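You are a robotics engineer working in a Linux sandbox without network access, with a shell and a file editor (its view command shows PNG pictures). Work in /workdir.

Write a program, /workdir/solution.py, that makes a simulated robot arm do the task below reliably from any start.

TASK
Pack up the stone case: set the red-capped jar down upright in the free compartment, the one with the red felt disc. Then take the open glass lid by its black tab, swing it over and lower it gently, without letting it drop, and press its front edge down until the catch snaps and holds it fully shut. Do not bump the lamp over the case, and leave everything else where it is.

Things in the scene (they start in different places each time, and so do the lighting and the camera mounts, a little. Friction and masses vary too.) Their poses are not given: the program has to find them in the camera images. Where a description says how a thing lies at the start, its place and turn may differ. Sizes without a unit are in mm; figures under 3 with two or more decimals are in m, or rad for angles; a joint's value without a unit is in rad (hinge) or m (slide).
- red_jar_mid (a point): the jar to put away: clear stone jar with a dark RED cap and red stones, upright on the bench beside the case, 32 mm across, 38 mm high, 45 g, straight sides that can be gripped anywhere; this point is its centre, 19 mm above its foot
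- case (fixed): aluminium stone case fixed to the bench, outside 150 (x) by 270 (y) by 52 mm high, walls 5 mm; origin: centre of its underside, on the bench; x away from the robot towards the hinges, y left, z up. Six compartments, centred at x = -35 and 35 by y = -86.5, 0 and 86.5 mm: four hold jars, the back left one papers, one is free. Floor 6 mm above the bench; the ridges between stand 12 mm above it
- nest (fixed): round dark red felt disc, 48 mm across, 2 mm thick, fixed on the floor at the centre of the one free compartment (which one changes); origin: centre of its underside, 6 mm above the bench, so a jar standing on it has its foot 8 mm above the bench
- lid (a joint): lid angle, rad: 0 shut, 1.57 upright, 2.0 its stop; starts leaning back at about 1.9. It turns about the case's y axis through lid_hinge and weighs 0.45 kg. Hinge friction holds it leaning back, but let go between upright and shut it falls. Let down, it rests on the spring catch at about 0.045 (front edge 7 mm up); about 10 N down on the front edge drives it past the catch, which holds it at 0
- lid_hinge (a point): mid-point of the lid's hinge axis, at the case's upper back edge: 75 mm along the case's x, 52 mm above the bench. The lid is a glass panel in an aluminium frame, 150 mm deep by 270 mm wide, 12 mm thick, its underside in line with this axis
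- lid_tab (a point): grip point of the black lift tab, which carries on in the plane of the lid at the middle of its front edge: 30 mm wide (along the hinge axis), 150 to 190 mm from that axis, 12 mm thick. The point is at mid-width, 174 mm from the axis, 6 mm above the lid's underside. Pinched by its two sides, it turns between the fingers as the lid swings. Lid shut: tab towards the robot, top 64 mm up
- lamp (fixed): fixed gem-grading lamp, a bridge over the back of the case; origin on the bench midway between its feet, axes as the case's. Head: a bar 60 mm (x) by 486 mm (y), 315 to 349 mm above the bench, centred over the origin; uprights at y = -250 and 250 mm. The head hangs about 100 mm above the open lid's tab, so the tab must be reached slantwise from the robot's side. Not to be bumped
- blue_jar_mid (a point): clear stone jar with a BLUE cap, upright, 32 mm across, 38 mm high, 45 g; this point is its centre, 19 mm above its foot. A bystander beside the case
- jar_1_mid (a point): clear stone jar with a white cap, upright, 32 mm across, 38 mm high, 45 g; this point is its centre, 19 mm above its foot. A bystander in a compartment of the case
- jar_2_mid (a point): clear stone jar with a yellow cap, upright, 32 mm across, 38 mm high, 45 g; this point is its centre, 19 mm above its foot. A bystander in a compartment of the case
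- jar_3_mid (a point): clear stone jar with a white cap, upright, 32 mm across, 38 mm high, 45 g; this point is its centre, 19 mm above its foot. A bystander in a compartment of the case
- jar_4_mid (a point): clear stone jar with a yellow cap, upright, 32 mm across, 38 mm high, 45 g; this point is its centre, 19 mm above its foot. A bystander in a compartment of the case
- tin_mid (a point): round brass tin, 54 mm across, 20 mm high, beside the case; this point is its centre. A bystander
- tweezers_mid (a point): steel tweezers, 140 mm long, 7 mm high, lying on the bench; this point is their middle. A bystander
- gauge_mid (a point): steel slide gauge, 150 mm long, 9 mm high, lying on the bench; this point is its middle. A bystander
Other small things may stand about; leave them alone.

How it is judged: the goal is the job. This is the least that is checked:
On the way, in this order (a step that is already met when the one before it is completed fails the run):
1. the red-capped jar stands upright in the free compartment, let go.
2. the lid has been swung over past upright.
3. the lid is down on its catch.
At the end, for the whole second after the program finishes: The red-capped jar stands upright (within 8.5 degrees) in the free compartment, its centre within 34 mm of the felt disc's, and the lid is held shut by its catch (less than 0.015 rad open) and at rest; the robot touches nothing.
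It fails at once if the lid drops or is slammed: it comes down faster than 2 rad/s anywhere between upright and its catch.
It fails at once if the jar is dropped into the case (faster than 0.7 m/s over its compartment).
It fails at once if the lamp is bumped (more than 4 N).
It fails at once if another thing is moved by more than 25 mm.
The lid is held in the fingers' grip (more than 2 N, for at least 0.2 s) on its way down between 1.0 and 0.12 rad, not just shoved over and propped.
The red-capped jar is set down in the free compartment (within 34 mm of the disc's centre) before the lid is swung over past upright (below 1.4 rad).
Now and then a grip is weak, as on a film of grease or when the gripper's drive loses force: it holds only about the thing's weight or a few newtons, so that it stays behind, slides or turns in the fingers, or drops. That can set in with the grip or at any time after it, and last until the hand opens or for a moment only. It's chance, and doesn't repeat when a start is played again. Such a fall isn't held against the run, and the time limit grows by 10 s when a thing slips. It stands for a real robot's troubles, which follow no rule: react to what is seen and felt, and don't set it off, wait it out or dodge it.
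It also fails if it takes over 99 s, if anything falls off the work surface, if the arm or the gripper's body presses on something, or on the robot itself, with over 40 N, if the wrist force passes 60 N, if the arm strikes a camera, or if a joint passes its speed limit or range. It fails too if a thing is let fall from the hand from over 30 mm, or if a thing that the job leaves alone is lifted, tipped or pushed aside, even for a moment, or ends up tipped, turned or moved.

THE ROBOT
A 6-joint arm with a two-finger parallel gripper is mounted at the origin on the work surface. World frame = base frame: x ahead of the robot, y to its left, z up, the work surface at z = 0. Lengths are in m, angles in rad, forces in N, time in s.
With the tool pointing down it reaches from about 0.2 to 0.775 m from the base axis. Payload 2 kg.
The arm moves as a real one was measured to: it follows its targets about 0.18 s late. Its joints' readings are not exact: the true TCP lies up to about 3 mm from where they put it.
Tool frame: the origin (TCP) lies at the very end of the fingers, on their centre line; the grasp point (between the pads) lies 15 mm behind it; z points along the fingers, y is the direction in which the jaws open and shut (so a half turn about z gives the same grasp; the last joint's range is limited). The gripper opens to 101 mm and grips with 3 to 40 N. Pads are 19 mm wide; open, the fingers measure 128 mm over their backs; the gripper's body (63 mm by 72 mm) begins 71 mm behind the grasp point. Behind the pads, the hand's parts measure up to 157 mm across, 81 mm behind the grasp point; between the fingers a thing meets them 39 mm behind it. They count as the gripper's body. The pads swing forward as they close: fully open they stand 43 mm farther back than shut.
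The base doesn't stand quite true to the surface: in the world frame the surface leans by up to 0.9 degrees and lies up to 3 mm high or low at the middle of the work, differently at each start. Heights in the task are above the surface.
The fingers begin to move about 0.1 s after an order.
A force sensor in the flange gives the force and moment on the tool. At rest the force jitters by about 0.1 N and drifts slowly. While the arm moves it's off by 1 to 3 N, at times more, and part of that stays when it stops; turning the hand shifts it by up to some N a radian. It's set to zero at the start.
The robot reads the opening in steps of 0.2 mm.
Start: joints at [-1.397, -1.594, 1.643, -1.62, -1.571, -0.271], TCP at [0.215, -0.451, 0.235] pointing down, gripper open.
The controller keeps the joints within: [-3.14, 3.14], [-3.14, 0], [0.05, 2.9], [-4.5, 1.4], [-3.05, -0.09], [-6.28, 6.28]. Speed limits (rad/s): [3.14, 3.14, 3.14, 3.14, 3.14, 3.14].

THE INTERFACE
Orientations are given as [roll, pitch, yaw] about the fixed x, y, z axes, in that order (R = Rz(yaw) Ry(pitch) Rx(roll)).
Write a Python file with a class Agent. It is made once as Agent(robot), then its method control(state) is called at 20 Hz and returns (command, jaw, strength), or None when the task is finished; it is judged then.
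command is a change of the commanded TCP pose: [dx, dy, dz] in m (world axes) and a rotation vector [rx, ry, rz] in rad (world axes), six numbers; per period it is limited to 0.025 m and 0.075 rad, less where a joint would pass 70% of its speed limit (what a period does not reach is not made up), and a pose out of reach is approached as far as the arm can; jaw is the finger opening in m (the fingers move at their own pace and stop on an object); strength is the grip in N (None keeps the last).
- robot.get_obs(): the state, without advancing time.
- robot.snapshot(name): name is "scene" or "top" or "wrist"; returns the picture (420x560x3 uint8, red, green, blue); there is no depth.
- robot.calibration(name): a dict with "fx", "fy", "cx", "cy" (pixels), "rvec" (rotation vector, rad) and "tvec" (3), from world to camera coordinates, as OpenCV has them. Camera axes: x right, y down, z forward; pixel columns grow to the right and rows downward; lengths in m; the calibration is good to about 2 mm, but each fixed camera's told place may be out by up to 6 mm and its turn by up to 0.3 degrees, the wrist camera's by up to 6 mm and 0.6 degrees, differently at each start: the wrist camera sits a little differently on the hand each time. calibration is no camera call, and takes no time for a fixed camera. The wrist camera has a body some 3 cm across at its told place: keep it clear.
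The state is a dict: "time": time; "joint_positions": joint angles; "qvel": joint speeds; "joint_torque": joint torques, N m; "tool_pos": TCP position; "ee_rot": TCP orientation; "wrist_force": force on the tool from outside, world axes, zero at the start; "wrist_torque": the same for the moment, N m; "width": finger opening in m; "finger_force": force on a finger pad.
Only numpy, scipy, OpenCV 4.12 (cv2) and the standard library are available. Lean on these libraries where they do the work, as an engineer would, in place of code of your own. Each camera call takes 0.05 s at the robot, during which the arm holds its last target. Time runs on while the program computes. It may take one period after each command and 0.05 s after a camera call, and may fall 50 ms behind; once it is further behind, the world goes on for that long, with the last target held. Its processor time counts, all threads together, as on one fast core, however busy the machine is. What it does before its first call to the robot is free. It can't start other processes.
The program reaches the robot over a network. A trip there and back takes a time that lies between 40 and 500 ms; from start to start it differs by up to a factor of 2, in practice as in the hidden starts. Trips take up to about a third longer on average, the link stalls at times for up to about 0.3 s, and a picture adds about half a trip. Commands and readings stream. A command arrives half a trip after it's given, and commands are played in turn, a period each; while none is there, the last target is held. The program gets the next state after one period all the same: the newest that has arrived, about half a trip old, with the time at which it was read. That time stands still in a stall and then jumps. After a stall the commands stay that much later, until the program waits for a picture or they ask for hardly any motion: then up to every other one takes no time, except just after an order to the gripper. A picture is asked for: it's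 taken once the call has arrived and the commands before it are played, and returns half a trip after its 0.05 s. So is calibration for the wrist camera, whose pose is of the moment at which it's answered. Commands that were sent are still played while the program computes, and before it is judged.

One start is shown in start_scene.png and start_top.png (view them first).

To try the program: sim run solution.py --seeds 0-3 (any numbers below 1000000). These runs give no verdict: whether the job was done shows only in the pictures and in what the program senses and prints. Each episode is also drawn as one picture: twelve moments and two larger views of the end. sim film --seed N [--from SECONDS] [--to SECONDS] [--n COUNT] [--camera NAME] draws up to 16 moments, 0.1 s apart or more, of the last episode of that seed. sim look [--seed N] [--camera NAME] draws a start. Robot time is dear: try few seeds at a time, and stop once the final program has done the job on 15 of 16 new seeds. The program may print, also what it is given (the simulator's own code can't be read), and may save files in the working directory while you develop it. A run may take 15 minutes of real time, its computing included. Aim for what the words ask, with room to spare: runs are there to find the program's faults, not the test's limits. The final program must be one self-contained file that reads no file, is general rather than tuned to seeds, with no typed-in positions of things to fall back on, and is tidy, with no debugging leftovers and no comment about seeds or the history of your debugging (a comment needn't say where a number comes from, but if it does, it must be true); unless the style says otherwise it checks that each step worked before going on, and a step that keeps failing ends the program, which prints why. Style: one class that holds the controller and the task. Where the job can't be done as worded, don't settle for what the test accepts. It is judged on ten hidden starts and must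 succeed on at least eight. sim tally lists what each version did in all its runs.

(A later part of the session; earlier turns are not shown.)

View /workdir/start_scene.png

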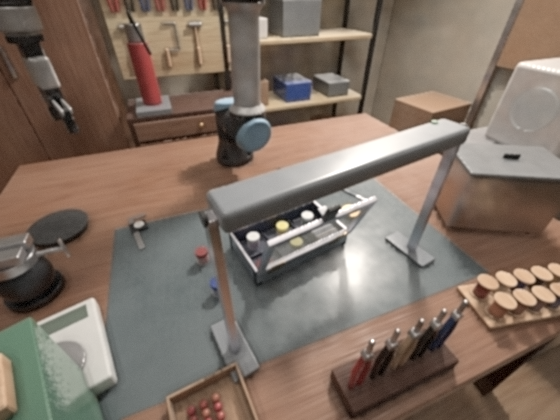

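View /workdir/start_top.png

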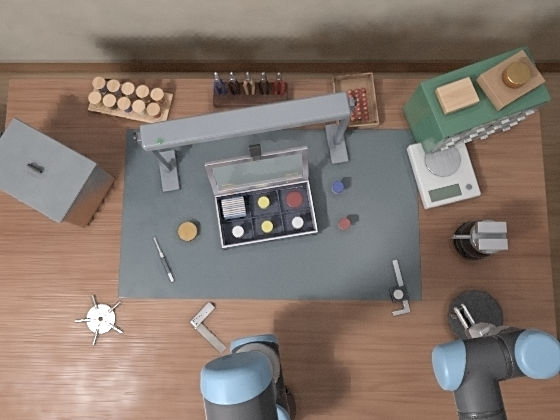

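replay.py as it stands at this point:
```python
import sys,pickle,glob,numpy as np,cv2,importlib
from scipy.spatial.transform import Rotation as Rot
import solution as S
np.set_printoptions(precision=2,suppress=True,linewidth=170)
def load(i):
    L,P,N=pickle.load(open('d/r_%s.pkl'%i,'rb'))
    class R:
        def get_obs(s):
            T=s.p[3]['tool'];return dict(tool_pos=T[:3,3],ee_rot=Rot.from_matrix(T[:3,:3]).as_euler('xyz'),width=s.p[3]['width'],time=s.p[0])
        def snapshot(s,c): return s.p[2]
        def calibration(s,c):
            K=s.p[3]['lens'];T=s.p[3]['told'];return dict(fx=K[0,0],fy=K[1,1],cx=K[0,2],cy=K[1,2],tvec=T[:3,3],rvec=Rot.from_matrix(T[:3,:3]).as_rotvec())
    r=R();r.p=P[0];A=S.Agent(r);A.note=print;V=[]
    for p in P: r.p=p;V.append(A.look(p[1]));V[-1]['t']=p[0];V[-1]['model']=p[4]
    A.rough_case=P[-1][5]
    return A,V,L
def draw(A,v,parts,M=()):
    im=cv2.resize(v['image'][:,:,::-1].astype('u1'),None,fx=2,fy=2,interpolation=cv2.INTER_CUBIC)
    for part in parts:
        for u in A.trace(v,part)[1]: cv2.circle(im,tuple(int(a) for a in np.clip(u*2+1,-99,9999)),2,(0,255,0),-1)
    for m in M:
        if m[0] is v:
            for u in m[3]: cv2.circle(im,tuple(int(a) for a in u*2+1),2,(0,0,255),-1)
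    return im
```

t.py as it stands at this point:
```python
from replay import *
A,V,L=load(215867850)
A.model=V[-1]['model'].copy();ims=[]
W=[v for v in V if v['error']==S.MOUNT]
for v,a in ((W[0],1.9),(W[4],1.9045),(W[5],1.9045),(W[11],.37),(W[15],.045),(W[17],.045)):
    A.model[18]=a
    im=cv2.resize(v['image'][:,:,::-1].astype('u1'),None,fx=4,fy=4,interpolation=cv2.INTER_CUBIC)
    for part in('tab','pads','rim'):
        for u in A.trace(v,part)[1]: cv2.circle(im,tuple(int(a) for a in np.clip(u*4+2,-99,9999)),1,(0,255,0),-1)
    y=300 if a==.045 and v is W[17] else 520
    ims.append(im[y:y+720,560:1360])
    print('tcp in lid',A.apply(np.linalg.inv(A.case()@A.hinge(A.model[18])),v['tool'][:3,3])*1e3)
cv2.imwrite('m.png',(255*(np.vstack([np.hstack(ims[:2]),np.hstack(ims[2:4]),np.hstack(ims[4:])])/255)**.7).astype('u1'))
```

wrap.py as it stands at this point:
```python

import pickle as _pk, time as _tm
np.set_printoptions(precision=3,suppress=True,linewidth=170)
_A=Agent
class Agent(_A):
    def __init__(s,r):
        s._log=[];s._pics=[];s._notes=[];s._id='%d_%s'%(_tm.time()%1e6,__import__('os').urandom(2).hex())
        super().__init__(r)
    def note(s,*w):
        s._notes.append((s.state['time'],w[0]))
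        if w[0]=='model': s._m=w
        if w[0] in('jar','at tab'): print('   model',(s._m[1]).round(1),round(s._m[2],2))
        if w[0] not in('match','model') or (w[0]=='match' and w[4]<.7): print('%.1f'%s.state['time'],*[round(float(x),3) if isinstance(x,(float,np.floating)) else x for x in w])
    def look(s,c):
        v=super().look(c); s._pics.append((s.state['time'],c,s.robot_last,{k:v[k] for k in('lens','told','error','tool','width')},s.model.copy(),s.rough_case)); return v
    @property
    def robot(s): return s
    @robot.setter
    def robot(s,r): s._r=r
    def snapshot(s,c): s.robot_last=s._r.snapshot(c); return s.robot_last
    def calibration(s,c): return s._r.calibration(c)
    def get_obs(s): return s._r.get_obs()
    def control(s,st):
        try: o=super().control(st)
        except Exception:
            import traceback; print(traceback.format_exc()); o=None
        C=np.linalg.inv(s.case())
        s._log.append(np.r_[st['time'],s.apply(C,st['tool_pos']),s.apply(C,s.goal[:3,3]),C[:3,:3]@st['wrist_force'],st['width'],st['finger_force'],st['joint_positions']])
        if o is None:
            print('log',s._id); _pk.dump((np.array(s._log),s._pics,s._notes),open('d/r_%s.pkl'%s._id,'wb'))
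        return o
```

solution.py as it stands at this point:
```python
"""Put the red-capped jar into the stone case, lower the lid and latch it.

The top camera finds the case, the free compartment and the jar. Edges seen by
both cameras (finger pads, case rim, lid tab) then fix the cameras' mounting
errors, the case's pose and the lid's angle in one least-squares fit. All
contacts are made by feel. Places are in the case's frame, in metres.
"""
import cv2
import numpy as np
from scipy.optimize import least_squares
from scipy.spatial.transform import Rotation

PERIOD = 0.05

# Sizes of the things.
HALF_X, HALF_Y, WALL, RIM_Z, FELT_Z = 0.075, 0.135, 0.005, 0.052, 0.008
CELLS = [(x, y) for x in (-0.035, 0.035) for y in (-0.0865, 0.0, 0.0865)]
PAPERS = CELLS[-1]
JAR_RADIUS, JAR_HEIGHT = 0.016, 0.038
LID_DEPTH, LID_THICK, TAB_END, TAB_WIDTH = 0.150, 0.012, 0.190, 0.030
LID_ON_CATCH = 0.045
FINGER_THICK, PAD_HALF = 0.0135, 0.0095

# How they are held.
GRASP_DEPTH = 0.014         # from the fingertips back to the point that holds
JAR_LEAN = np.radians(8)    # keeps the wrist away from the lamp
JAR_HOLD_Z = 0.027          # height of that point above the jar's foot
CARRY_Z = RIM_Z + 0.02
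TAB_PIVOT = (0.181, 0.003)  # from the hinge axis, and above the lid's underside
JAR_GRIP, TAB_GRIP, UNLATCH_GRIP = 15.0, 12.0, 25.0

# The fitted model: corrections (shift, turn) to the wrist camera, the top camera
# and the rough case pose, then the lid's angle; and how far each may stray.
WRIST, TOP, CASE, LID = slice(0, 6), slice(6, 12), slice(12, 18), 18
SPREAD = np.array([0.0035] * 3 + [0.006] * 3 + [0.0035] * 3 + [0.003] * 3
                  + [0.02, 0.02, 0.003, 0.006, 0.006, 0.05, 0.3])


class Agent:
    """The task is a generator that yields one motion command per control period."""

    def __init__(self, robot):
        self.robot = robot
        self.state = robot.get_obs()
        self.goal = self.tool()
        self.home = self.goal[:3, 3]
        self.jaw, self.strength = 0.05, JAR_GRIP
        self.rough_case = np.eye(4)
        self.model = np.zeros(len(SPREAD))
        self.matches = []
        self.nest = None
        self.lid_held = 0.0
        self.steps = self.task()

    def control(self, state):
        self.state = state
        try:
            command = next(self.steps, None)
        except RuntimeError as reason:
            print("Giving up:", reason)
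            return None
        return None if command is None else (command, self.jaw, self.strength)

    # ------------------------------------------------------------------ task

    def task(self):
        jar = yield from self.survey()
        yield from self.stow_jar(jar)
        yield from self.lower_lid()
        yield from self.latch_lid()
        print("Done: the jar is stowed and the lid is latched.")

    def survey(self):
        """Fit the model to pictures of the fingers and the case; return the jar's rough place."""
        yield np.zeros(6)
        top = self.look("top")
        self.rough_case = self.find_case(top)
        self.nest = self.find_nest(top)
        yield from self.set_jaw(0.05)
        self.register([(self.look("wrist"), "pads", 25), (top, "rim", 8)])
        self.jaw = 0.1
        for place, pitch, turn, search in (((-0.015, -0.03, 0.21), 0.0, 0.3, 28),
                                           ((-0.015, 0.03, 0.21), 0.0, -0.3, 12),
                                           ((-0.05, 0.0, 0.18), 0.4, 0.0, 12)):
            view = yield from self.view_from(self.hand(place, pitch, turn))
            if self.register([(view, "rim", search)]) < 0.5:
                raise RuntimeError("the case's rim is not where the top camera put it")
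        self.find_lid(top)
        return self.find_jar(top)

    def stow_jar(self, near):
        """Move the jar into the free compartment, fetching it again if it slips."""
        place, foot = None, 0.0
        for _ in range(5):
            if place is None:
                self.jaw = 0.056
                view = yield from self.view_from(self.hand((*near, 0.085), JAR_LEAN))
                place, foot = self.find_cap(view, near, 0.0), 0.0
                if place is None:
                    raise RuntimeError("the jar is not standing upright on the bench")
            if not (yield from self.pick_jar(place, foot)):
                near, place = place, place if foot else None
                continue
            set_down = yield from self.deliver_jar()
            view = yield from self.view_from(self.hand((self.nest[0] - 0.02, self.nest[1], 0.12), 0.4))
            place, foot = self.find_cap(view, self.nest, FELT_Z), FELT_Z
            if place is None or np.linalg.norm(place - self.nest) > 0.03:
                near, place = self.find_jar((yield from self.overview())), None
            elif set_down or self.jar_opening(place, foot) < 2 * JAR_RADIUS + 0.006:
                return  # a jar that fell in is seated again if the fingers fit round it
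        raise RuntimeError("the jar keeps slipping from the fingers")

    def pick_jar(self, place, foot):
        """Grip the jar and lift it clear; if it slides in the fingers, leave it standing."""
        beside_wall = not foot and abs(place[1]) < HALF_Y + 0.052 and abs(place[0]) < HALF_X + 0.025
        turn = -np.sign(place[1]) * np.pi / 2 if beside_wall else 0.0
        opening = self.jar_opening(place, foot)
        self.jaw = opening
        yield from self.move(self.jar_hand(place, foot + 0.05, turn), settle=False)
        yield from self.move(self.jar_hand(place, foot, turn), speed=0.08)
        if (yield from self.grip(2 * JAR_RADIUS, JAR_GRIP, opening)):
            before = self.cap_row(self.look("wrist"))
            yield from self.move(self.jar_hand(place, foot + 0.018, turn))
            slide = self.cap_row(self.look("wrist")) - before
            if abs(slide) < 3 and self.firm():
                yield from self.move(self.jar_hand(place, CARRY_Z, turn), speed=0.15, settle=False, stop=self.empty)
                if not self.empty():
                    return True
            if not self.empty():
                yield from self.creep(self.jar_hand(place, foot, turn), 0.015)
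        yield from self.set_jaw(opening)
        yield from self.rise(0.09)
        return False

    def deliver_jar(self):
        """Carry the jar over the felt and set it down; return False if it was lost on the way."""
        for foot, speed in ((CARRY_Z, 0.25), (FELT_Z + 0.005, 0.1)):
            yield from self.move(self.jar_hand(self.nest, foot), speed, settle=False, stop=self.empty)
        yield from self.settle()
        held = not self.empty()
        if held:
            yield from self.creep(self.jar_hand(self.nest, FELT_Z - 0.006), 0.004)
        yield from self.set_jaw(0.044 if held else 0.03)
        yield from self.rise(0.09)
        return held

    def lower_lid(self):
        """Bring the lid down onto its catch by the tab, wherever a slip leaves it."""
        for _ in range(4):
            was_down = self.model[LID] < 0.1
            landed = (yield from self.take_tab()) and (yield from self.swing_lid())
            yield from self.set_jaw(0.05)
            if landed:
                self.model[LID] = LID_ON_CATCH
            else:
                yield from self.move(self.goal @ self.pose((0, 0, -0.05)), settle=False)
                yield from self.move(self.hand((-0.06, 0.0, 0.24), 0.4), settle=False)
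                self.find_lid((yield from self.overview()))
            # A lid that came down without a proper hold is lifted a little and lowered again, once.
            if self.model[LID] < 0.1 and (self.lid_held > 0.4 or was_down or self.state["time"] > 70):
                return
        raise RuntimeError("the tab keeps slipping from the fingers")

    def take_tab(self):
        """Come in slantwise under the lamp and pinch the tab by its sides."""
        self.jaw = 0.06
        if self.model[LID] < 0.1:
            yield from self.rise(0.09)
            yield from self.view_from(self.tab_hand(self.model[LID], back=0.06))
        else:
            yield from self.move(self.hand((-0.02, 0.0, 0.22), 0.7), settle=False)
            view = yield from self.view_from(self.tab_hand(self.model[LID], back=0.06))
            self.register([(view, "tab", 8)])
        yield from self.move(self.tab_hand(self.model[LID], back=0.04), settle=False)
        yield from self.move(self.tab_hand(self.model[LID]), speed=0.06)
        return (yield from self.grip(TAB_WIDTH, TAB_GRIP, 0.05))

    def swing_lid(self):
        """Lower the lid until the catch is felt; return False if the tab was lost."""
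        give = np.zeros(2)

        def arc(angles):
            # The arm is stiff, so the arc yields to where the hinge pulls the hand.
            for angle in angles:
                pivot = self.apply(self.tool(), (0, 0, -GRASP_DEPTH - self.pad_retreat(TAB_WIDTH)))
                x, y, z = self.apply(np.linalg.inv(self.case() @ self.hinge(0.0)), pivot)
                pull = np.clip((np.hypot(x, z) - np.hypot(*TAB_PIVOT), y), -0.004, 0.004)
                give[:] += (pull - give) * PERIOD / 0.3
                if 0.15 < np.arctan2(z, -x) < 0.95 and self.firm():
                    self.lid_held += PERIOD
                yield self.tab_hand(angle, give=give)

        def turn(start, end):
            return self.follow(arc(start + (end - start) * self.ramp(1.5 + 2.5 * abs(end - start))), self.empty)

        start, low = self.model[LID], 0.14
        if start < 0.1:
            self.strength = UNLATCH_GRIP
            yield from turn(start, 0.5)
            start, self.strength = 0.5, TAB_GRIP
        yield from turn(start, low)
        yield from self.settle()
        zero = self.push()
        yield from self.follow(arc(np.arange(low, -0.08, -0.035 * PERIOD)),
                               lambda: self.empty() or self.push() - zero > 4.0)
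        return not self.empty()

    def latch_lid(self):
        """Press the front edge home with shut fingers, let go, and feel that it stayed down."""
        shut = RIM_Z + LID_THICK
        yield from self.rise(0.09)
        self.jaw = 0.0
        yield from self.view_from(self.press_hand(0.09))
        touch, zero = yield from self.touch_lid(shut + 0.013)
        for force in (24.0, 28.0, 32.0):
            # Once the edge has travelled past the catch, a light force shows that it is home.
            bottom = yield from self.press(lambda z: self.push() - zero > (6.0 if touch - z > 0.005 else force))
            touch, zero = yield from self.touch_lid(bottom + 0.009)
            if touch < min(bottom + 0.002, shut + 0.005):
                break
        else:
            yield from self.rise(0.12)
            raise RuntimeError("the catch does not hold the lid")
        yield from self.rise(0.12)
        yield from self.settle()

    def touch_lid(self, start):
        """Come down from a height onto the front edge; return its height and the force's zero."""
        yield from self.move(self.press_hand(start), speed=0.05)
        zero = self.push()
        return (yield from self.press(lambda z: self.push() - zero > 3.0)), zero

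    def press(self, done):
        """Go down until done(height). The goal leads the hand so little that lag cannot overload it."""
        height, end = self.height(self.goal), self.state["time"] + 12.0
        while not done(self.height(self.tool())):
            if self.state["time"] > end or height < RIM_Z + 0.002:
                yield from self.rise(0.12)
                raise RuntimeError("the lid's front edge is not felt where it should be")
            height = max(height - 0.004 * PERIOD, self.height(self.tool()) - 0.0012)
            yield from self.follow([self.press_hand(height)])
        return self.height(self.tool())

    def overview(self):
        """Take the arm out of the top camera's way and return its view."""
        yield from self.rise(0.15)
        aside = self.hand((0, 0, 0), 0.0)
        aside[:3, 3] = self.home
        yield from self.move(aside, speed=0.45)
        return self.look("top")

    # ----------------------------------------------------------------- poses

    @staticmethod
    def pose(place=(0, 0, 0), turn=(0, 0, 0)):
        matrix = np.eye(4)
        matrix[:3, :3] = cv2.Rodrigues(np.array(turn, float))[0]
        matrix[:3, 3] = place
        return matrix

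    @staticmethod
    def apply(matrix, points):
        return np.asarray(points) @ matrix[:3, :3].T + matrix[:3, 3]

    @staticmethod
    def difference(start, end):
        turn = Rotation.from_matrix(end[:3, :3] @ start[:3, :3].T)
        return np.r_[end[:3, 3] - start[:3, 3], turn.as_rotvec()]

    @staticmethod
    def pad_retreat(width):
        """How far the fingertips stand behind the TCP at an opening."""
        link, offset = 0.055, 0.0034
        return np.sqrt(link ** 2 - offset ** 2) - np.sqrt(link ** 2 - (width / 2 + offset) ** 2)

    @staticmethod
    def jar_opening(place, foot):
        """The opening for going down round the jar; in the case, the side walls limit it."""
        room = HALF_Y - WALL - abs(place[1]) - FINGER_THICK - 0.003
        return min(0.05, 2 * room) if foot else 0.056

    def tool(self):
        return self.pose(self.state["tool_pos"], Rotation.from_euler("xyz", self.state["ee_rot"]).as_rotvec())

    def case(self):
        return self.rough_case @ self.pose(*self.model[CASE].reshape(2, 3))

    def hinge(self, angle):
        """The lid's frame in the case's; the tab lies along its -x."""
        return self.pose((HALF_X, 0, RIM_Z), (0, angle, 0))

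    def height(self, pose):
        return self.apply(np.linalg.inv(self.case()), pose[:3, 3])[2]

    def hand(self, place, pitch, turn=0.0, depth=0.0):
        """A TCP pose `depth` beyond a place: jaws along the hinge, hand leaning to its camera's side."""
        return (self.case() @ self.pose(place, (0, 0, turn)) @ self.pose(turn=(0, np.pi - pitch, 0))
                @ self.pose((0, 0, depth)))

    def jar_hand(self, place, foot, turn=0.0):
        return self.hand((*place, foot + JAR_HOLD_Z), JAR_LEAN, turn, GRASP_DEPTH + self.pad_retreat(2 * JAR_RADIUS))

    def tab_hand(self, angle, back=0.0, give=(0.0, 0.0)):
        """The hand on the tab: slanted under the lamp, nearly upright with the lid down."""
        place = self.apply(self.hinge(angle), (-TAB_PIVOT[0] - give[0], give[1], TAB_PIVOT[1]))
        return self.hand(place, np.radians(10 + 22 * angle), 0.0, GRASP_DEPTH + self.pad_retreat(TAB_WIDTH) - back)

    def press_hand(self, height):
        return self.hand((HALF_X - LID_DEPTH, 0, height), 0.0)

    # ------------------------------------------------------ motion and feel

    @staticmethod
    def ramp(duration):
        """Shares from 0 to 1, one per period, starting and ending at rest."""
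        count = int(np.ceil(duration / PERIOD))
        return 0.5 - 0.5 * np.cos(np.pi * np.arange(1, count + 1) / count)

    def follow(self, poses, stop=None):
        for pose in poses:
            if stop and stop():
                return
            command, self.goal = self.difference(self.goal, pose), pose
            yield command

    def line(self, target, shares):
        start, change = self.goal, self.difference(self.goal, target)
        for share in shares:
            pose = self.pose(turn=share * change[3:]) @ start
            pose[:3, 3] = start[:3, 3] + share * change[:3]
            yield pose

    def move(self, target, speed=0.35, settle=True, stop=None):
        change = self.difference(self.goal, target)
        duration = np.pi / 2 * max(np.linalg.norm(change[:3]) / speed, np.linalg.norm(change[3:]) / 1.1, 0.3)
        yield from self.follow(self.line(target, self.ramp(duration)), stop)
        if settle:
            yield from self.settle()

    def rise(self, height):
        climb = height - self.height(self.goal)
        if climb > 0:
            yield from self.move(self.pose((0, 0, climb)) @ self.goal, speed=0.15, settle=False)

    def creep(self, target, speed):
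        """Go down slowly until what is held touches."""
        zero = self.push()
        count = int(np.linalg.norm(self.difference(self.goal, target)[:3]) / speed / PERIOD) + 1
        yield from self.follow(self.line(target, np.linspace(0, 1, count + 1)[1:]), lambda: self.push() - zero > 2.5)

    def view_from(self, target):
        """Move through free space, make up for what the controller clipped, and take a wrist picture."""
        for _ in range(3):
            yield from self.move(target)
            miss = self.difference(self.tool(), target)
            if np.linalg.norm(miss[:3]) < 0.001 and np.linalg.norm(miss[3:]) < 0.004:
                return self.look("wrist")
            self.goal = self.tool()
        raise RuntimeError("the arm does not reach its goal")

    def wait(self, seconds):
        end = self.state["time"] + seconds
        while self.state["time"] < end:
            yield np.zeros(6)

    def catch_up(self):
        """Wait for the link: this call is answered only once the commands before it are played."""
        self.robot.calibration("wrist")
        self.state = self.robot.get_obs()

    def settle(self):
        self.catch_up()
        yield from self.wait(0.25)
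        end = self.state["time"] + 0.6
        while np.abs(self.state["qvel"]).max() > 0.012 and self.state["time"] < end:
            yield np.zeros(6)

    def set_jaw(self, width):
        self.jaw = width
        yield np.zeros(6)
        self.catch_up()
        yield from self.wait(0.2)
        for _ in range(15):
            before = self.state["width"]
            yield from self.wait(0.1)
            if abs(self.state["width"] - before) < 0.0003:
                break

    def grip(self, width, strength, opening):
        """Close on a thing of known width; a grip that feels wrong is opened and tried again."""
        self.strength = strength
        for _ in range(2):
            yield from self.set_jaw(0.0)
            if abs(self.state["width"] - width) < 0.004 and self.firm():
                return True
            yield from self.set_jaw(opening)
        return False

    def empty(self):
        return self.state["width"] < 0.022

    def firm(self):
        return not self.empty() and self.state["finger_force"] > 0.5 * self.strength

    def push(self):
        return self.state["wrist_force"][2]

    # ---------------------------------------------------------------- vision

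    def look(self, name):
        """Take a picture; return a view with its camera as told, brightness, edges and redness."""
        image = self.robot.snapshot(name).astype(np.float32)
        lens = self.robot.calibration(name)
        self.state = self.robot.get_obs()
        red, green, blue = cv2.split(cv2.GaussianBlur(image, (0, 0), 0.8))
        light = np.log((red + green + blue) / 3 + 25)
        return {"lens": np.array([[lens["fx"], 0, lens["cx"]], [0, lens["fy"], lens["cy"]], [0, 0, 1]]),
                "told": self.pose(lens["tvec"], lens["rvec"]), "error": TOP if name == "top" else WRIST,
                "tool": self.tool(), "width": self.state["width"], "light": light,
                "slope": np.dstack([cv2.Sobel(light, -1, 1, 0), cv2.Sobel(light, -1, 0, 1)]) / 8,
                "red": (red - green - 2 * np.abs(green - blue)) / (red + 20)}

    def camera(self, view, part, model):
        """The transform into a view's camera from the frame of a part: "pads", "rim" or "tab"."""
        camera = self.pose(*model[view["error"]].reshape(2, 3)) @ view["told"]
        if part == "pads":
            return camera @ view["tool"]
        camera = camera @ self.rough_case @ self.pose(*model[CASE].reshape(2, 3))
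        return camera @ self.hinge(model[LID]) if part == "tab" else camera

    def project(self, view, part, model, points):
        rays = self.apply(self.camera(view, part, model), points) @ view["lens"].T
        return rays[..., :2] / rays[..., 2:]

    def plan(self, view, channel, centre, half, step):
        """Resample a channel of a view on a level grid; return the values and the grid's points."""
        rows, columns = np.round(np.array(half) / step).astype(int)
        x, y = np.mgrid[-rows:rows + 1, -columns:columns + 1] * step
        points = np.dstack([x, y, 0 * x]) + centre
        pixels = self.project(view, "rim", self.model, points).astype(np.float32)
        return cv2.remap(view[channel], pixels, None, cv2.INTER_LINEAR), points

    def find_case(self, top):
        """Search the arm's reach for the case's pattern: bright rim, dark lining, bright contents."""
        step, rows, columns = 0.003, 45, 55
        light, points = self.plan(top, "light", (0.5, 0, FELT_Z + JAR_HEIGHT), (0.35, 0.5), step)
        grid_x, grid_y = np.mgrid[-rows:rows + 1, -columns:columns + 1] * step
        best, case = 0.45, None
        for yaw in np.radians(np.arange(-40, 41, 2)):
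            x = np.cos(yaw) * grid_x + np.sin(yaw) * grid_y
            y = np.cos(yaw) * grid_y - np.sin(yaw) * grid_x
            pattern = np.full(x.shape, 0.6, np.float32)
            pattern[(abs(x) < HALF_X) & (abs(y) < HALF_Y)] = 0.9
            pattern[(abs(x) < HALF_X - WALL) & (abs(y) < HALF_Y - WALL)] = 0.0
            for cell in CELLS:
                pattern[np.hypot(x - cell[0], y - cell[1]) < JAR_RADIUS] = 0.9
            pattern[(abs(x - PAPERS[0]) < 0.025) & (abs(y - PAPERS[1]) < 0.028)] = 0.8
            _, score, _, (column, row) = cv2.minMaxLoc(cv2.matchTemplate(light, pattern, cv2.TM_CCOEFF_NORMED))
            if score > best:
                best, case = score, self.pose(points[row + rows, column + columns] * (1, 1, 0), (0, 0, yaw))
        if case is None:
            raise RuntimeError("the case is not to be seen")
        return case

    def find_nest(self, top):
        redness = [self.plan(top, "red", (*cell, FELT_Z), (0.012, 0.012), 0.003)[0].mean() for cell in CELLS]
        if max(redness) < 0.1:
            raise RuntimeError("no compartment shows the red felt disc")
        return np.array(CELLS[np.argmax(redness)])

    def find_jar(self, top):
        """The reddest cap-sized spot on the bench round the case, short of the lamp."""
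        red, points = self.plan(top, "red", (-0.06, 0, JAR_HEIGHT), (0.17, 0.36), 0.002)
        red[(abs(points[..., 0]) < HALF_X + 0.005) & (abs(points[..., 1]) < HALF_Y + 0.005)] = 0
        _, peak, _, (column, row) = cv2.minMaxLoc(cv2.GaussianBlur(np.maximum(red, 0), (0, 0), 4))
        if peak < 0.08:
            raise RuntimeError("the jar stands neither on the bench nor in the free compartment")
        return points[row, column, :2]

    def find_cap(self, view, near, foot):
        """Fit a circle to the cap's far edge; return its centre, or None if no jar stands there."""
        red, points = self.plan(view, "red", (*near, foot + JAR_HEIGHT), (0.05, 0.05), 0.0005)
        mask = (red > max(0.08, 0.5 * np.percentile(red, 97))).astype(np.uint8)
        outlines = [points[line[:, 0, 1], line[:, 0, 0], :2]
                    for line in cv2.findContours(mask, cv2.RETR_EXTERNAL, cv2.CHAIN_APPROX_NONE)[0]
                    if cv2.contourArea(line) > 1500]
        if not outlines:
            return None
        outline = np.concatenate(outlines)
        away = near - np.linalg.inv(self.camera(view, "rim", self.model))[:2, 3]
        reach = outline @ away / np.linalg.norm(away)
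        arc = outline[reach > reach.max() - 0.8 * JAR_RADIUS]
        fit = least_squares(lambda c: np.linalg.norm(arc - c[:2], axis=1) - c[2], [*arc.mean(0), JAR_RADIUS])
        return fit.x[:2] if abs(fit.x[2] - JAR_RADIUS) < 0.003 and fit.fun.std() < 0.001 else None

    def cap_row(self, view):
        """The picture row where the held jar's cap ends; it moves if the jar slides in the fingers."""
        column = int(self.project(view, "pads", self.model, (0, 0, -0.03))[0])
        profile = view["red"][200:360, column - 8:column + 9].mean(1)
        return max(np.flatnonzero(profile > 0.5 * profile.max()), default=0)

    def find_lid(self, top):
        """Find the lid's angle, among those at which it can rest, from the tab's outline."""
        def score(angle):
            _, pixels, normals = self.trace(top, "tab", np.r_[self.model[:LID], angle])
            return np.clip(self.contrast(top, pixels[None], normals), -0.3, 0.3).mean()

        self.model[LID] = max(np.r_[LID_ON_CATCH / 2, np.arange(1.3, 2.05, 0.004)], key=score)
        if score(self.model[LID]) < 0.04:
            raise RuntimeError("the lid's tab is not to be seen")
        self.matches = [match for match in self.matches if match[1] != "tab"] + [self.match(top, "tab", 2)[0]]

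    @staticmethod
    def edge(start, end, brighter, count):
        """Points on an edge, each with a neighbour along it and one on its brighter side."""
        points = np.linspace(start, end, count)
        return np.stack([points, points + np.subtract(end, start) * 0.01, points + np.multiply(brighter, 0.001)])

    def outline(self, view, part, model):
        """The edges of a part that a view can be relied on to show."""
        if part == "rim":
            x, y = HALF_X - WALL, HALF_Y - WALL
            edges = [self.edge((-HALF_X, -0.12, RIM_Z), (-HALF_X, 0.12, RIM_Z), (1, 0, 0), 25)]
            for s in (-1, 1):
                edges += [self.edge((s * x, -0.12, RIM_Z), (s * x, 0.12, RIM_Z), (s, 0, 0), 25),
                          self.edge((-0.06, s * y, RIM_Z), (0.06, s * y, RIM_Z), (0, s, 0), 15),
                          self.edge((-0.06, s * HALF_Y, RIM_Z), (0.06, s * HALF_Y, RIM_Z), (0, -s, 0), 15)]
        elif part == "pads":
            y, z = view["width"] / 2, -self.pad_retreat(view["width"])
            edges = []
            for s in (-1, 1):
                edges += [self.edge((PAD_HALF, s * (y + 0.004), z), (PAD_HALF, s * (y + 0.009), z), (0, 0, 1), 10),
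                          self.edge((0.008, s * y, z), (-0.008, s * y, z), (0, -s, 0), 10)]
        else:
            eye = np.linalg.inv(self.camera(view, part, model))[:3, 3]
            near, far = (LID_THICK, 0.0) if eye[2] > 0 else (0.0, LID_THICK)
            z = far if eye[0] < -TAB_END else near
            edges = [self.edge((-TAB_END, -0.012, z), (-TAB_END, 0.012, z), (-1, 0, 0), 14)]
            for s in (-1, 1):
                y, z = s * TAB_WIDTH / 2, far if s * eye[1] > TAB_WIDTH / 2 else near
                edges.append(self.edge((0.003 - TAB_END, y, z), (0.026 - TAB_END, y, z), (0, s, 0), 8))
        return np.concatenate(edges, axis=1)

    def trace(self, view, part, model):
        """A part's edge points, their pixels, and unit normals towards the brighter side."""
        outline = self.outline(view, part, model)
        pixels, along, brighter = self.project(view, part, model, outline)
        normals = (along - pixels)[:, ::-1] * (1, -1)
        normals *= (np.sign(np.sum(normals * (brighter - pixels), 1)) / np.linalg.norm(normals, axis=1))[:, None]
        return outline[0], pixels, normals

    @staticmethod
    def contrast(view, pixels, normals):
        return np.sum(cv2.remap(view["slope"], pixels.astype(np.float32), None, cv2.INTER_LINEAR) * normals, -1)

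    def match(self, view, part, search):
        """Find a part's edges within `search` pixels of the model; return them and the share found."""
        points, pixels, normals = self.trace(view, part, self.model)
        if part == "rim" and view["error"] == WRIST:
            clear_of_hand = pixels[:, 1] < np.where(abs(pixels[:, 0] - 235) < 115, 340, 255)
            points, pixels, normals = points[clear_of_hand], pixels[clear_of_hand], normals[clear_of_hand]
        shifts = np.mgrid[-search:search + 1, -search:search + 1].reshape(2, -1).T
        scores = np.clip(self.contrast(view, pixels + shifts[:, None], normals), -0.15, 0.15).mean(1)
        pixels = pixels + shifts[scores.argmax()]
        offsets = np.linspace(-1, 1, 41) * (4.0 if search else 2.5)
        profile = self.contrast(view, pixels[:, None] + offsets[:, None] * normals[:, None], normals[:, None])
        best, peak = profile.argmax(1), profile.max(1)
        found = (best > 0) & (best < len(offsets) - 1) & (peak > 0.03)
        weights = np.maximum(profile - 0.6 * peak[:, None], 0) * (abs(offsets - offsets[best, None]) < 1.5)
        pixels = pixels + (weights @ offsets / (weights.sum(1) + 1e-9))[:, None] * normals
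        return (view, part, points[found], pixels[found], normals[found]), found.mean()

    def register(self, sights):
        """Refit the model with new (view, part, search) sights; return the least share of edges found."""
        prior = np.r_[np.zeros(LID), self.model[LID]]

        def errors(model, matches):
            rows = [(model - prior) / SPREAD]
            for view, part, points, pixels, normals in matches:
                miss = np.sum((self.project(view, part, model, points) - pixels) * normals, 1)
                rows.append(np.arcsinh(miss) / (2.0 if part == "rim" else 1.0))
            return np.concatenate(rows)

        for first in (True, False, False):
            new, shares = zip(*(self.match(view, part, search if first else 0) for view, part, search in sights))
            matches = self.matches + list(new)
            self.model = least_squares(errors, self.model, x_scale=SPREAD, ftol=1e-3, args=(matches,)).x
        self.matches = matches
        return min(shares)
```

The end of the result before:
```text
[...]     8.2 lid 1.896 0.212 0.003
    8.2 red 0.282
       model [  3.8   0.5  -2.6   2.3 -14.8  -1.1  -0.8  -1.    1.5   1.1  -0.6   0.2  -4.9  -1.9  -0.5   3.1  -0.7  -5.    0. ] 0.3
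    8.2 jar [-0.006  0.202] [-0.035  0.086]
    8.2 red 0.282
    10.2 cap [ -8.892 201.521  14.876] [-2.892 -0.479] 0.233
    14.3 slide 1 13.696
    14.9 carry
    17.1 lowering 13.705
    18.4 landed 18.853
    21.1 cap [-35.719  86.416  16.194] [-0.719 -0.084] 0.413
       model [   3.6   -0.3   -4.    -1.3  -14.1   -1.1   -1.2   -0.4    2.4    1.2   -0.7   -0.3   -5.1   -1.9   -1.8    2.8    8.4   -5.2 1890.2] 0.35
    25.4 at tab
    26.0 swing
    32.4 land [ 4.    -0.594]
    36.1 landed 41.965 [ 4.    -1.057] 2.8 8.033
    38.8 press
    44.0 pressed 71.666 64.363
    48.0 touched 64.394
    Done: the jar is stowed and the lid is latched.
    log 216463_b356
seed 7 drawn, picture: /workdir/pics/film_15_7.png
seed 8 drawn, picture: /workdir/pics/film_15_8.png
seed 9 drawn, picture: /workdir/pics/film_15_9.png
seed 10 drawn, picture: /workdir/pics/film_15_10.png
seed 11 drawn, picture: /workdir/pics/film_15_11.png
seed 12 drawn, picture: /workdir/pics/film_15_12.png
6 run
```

```bash
cd /workdir; sed -i 's/import solution as S/import src as S/; s/A.trace(v,part)\[1\]/A.trace(v,part,A.model)[1]/; s/V\[-1\]\[.t.\]=p\[0\]/V[-1]["image"]=p[2];V[-1]["t"]=p[0]/' replay.py; cat > t.py <<'E'
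from replay import *
A,V,L=load('216453_44f5')
A.register([(V[1],'pads',25),(V[0],'rim',8)]);ims=[]
for v,s in zip(V[2:5],(28,12,12)):
    if v is V[4]: ims.append(draw(A,v,['rim']))
    A.register([(v,'rim',s)]);ims.append(draw(A,v,['rim'],A.matches))
cv2.imwrite('m.png',np.vstack([np.hstack(ims[:2]),np.hstack(ims[2:])]))
E
python3 t.py
```

View /workdir/m.png

```text
match pads [ 7 11] 0.13167884760956255 0.975
match rim [0 0] 0.14569531274256683 1.0
match pads [0 0] 0.1344278816724257 0.95
match rim [0 0] 0.14500746279348403 1.0
match pads [0 0] 0.13449769558543614 0.95
match rim [0 0] 0.1449853550196755 1.0
model [ 2.68  4.08 -2.15 -2.28  2.58  4.25  0.04  0.18  1.16 -0.23  0.11 -0.03 -0.02 -0.97 -0.86 -0.13  0.37  5.9   0.  ] 0.291970451273126
match rim [ 5 14] 0.10540279196323303 0.8130081300813008
match rim [0 0] 0.11015407655776566 0.8319327731092437
match rim [0 0] 0.1100675349191217 0.8319327731092437
model [ 2.73  3.07 -2.89 -7.55  3.01  4.45  2.57  3.12  1.81 -3.35  2.87 -0.49  6.44  6.18  6.48 -0.78 -2.81  2.82  0.  ] 0.3473587540181287
match rim [-10   3] 0.10758060428181904 0.8125
match rim [0 0] 0.092359754106407 0.7936507936507936
match rim [0 0] 0.09098269660916904 0.7857142857142857
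model [  3.12  -1.49   0.04 -33.58  -0.74   4.47   1.54   1.13   1.59  -1.24   1.75  -0.3    2.21   3.17   2.84   0.87  -9.46   3.82   0.  ] 0.49179174962982325
match rim [ 8 -2] 0.09938749444615243 0.7777777777777778
match rim [0 0] 0.0420569372635066 0.562962962962963
match rim [0 0] 0.038281235351712906 0.5703703703703704
model [  3.35  -1.34  -0.8  -32.44  -1.34   4.53   1.48   1.27   1.28  -1.39   1.66  -0.24   2.88   3.11   0.35  -0.2  -10.62   4.62   0.  ] 0.46469436340917697
```

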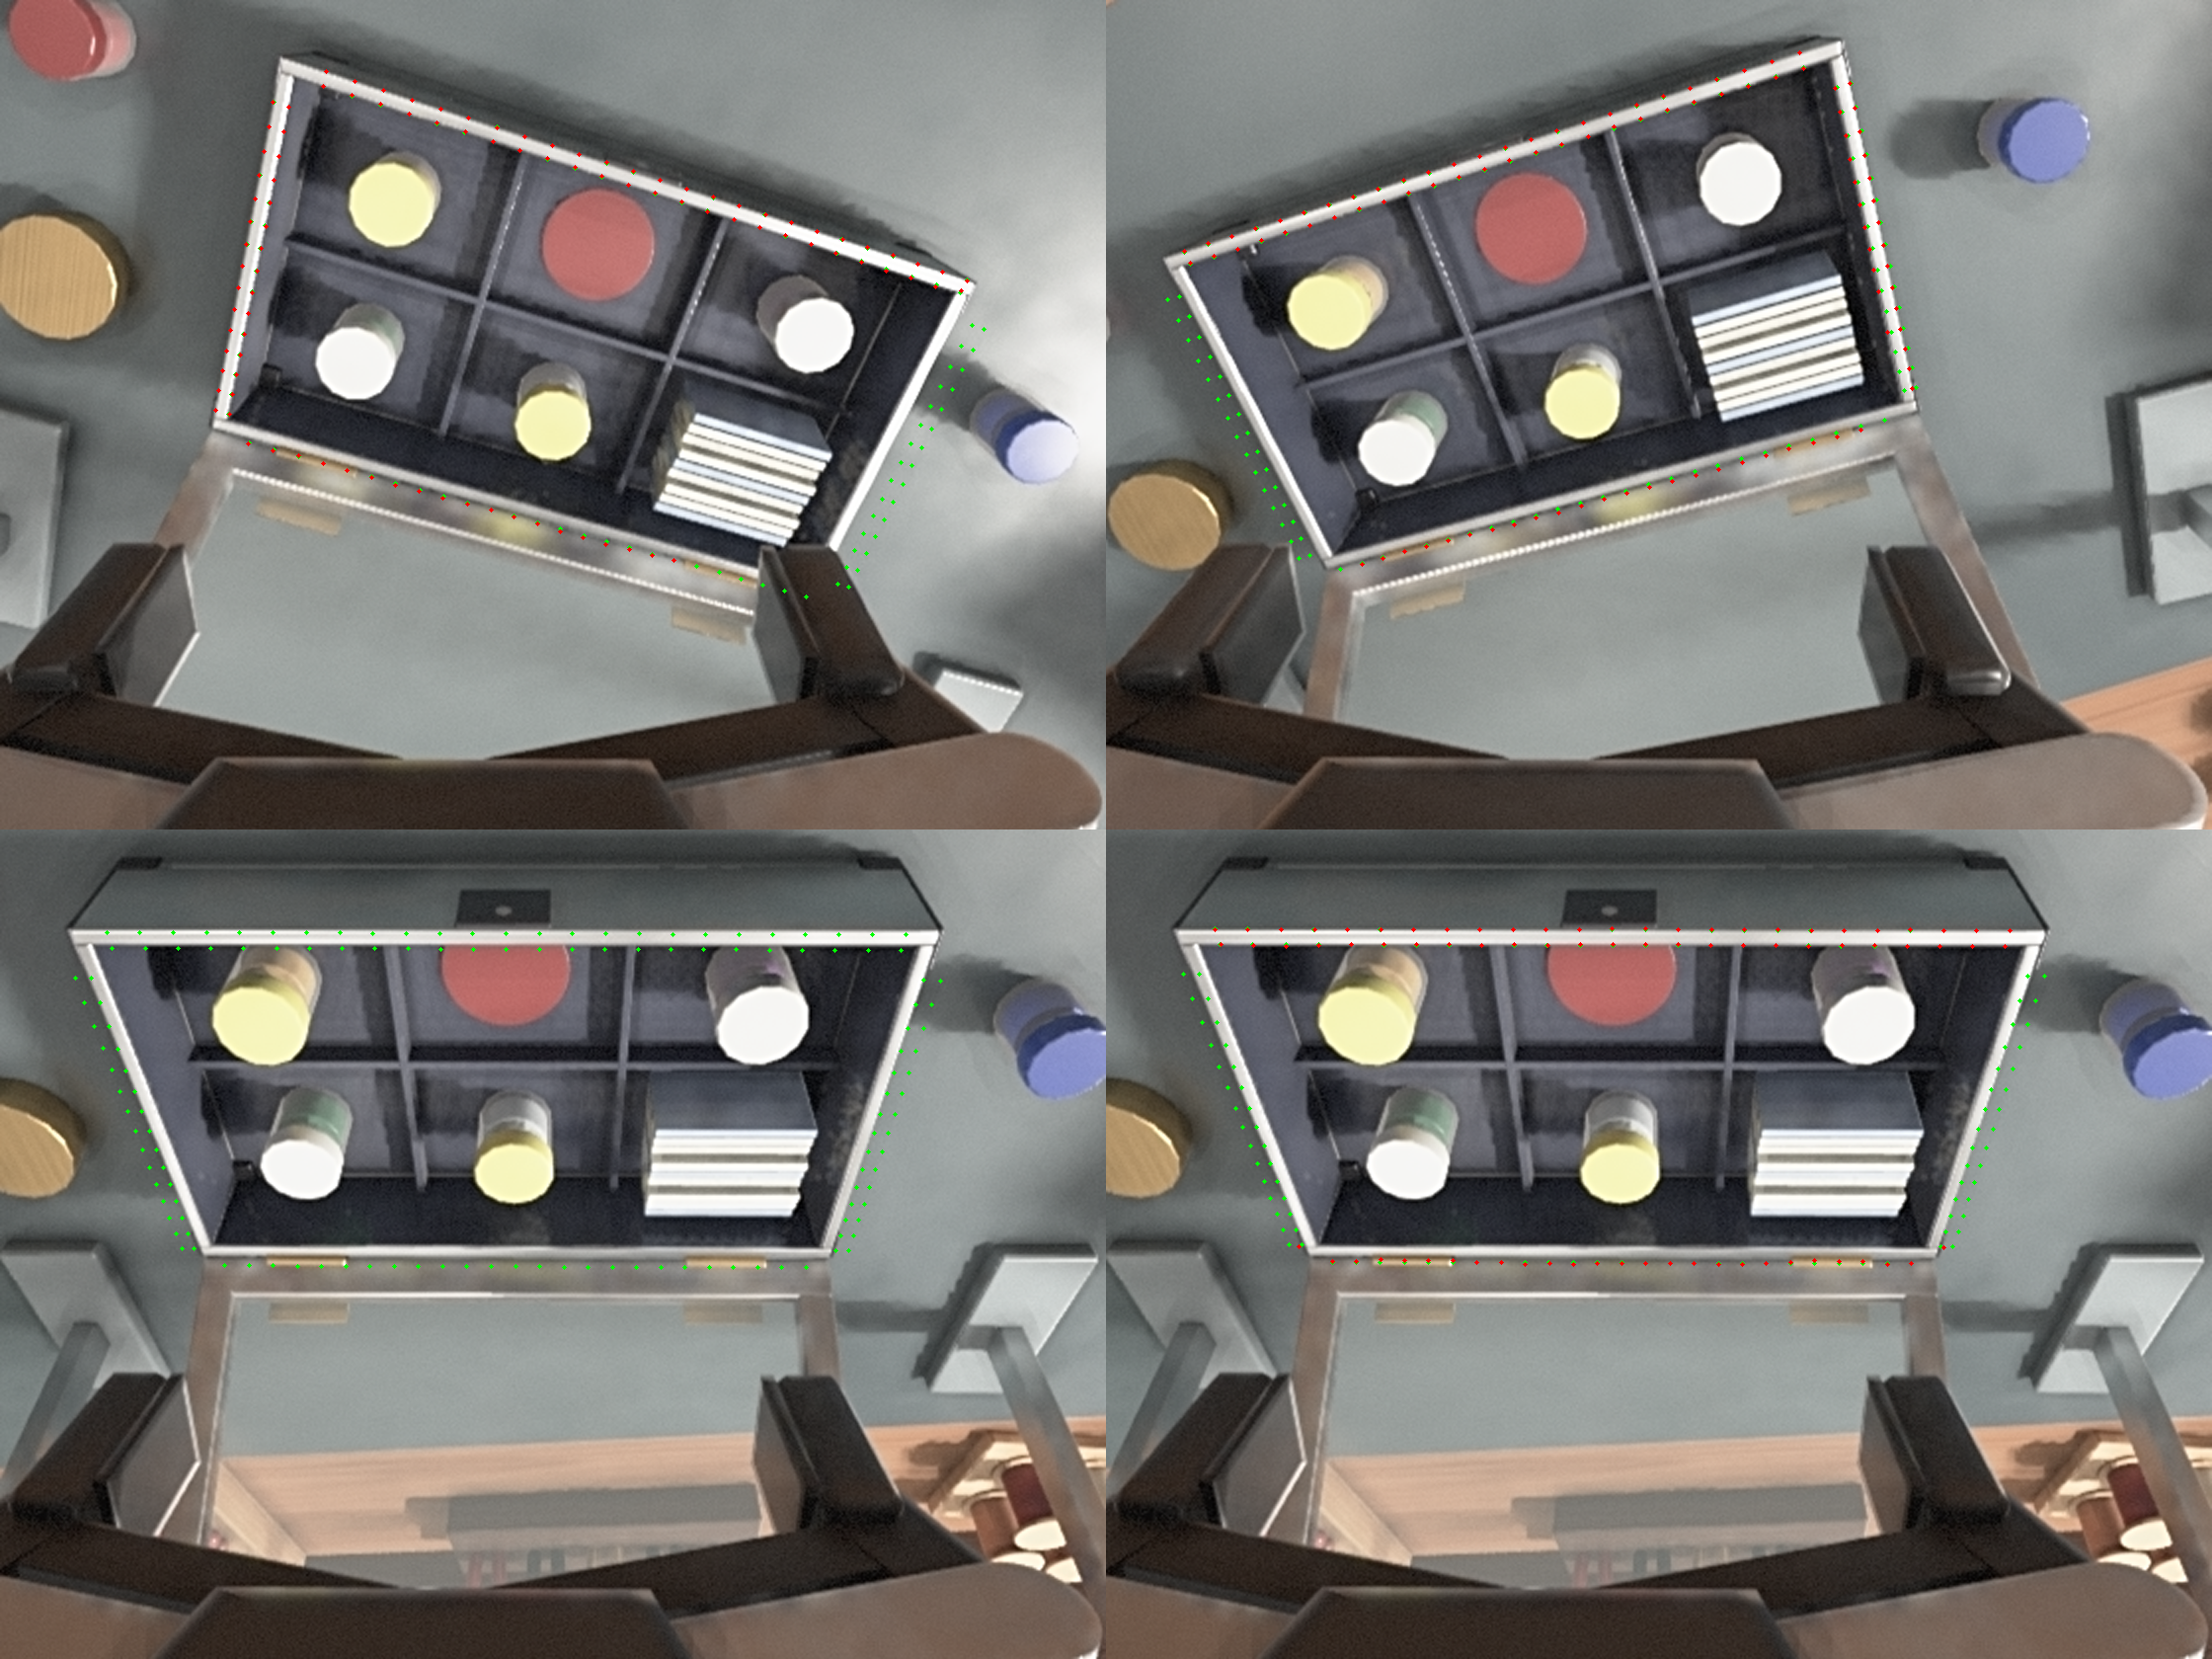

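```bash
cd /workdir; python3 - <<'E'
s=open('src.py').read()
s=s.replace('''        shifts = np.mgrid[-search:search + 1, -search:search + 1].reshape(2, -1).T
        scores = np.clip(self.contrast(view, pixels + shifts[:, None], normals), -0.15, 0.15).mean(1)
        pixels = pixels + shifts[scores.argmax()]
        offsets = np.linspace(-1, 1, 41) * (4.0 if search else 2.5)
''','''        if search:
            shifts = np.mgrid[-search:search + 1:1.5, -search:search + 1:1.5].reshape(2, -1).T
            scales = np.linspace(-0.05, 0.05, 11) if wrist_rim else [0.0]
            guesses = np.concatenate([pixels + scale * (pixels - pixels.mean(0)) + shifts[:, None] for scale in scales])
            pixels = guesses[np.clip(self.contrast(view, guesses, normals), -0.3, 0.3).mean(1).argmax()]
        offsets = np.linspace(-1, 1, 51) * (5.0 if search and wrist_rim else 3.0)
''')
s=s.replace('''        if part == "rim" and view["error"] == WRIST:
''','''        wrist_rim = part == "rim" and view["error"] == WRIST
        if wrist_rim:
''')
s=s.replace('''self.note("match", part, shifts[scores.argmax()], scores.max(), found.mean())''','''self.note("match", part, search, 0, found.mean())''')
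a=s.index("    def register(")
s=s[:a]+'''    def register(self, view, part, search):
        """Refit the model with one more part in sight; return the share of its edges found."""
        prior = np.r_[np.zeros(LID), self.model[LID]]
        self.sights.append((view, part))

        def errors(model, matches):
            rows = [(model - prior) / SPREAD]
            for sight, (points, pixels, normals, _) in zip(self.sights, matches):
                miss = np.sum((self.project(*sight, model, points) - pixels) * normals, 1)
                rows.append(np.arcsinh(miss) / (2.0 if sight[1] == "rim" else 1.0))
            return np.concatenate(rows)

        for reach in (search, 0, 0):
            matches = [self.match(*sight, 0) for sight in self.sights[:-1]] + [self.match(view, part, reach)]
            self.model = least_squares(errors, self.model, x_scale=SPREAD, ftol=1e-3, args=(matches,)).x
        self.note("model", self.model * 1e3, errors(self.model, matches).std(), [round(float(m[-1]), 2) for m in matches])
        return matches[-1][-1]
'''
s=s.replace("return (view, part, points[found], pixels[found], normals[found]), found.mean()","return points[found], pixels[found], normals[found], found.mean()")
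s=s.replace("        self.matches = []\n","        self.sights = []\n")
s=s.replace('''        self.register([(self.look("wrist"), "pads", 25), (top, "rim", 8)])
''','''        if min(self.register(self.look("wrist"), "pads", 25), self.register(top, "rim", 6)) < 0.5:
            raise RuntimeError("the finger pads or the case's rim cannot be made out")
''')
s=s.replace('self.register([(view, "rim", search)])','self.register(view, "rim", search)').replace('self.register([(view, "tab", 8)])','self.register(view, "tab", 8)')
s=s.replace('''self.matches = [match for match in self.matches if match[1] != "tab"] + [self.match(top, "tab", 2)[0]]''','''self.sights = [sight for sight in self.sights if sight[1] != "tab"] + [(top, "tab")]''')
s=s.replace("0.3, 28),","0.3, 30),").replace("-0.3, 12),","-0.3, 15),")
open('src.py','w').write(s)
w=open('wrap.py').read()
w=w.replace("round(s._m[2],2))","round(s._m[2],2),s._m[3])").replace(" or (w[0]=='match' and w[4]<.7)","")
open('wrap.py','w').write(w)
E
cat > t.py <<'E'
from replay import *
import time
rng=np.random.default_rng(0)
for f in sorted(glob.glob('d/r_*'))[1:]:
    A,V,L=load(f[4:-4]);rc=A.rough_case.copy();out=[];N={}
    A.note=lambda *w:N.__setitem__(w[0],w)
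    told=[v['told'].copy() for v in V]
    for k in range(6):
        A.sights=[];A.model=np.zeros(19);t=time.process_time()
        d=A.pose(rng.uniform(-.005,.005,3)*(k>0),rng.uniform(-.012,.012,3)*(k>0))
        A.rough_case=rc@A.pose((0,0,0),(0,0,rng.uniform(-.012,.012)*(k>0)))
        for v,T in zip(V[2:5],told[2:5]): v['told']=T@rc@d@np.linalg.inv(rc)
        A.register(V[1],'pads',25);A.register(V[0],'rim',6)
        for v,s in zip(V[2:5],(30,15,12)):A.register(v,'rim',s)
        out.append(np.r_[A.apply(np.linalg.inv(rc)@np.eye(4),A.apply(rc@d@np.linalg.inv(rc)@A.case(),(0,0,.05)))*1e3,min(N['model'][3])])
        if k==0:
            A.find_lid(V[0]);m0=A.model*1e3
            tv=[v for v in V if v['error']==S.WRIST and abs(v['width']-.06)<.001][0]
            A.register(tv,'tab',8);print(f,m0[[0,1,2,3,4,5,14,15,16,18]].round(1),(A.model*1e3)[[14,15,16,18]].round(1),round(N['model'][2],2),N['model'][3],round(time.process_time()-t,2))
    out=np.array(out);print('     spread',np.ptp(out[:,:3],axis=0),'min share',out[:,3].min())
E
OMP_NUM_THREADS=1 python3 t.py
```

```text
d/r_215867850.pkl [   0.8    5.3    2.5    2.6    1.1    6.5   -0.5    9.1    4.  1892. ] [  -0.4   12.6    3.9 1905.6] 0.27 [0.82, 1.0, 1.0, 1.0, 1.0, 1.0, 1.0] 1.58
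     spread [0.07 0.08 0.33] min share 0.8
d/r_216096716.pkl [   2.4    2.4   -3.9    0.6   -4.    -2.4    2.2    4.2   11.9 1940. ] [   2.2    5.    12.1 1948.5] 0.27 [0.95, 1.0, 1.0, 1.0, 1.0, 1.0, 1.0] 1.27
     spread [0.27 0.09 0.18] min share 0.95
d/r_216096717.pkl [   1.8   -3.6    1.4    2.    -1.8    6.3   -0.1    7.9   11.8 1876. ] [   0.4   10.9    7.9 1881.3] 0.3 [0.8, 1.0, 1.0, 1.0, 1.0, 1.0, 1.0] 1.38
     spread [0.12 0.16 0.16] min share 0.8
d/r_216355_0bd6.pkl [  -1.5    2.8   -0.7    1.    -0.7    5.4   -0.5    3.3    8.6 1884. ] [  -1.1   13.7   12.1 1886. ] 0.32 [0.9, 1.0, 1.0, 1.0, 1.0, 1.0, 0.73] 1.43
     spread [0.17 0.18 0.39] min share 0.85
d/r_216355_1bf3.pkl [  -1.7    0.6   -1.6   -5.5    0.8   -1.9    1.8   10.2    3.1 1940. ] [   2.3   14.2   -0.2 1947.3] 0.28 [0.85, 0.99, 1.0, 1.0, 1.0, 1.0, 1.0] 1.34
     spread [0.18 0.11 0.18] min share 0.85
d/r_216355_5c2e.pkl [  -2.8    3.8    3.6    2.2   -6.4   -1.7    1.1    4.2   13.9 1912. ] [   1.4    5.6   12.1 1923.1] 0.26 [0.8, 1.0, 1.0, 1.0, 1.0, 1.0, 1.0] 1.34
     spread [0.15 0.11 0.51] min share 0.85
d/r_216355_ccb8.pkl [   2.2    2.4   -0.4    9.2   -0.1    0.6    0.1    0.9   10.8 1880. ] [  -1.7    1.5   23.8 1882.4] 0.34 [0.82, 1.0, 1.0, 1.0, 0.99, 1.0, 1.0] 1.48
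     spread [0.22 0.08 0.41] min share 0.75
d/r_216453_44f5.pkl [   1.6    4.8    3.3   -0.7    2.9    4.9   -3.9   -0.     3.5 1952. ] [  -4.     0.3    3.9 1957.1] 0.28 [0.82, 1.0, 1.0, 1.0, 1.0, 1.0, 0.9] 1.63
     spread [0.26 0.14 0.43] min share 0.82
d/r_216463_b356.pkl [   3.5    0.4   -2.7    1.9  -14.    -0.1   -0.5    2.6   -0.2 1896. ] [  -1.9    1.5    7.8 1890. ] 0.32 [0.72, 1.0, 1.0, 1.0, 0.99, 0.97, 0.73] 1.24
     spread [0.21 0.69 0.47] min share 0.72
```

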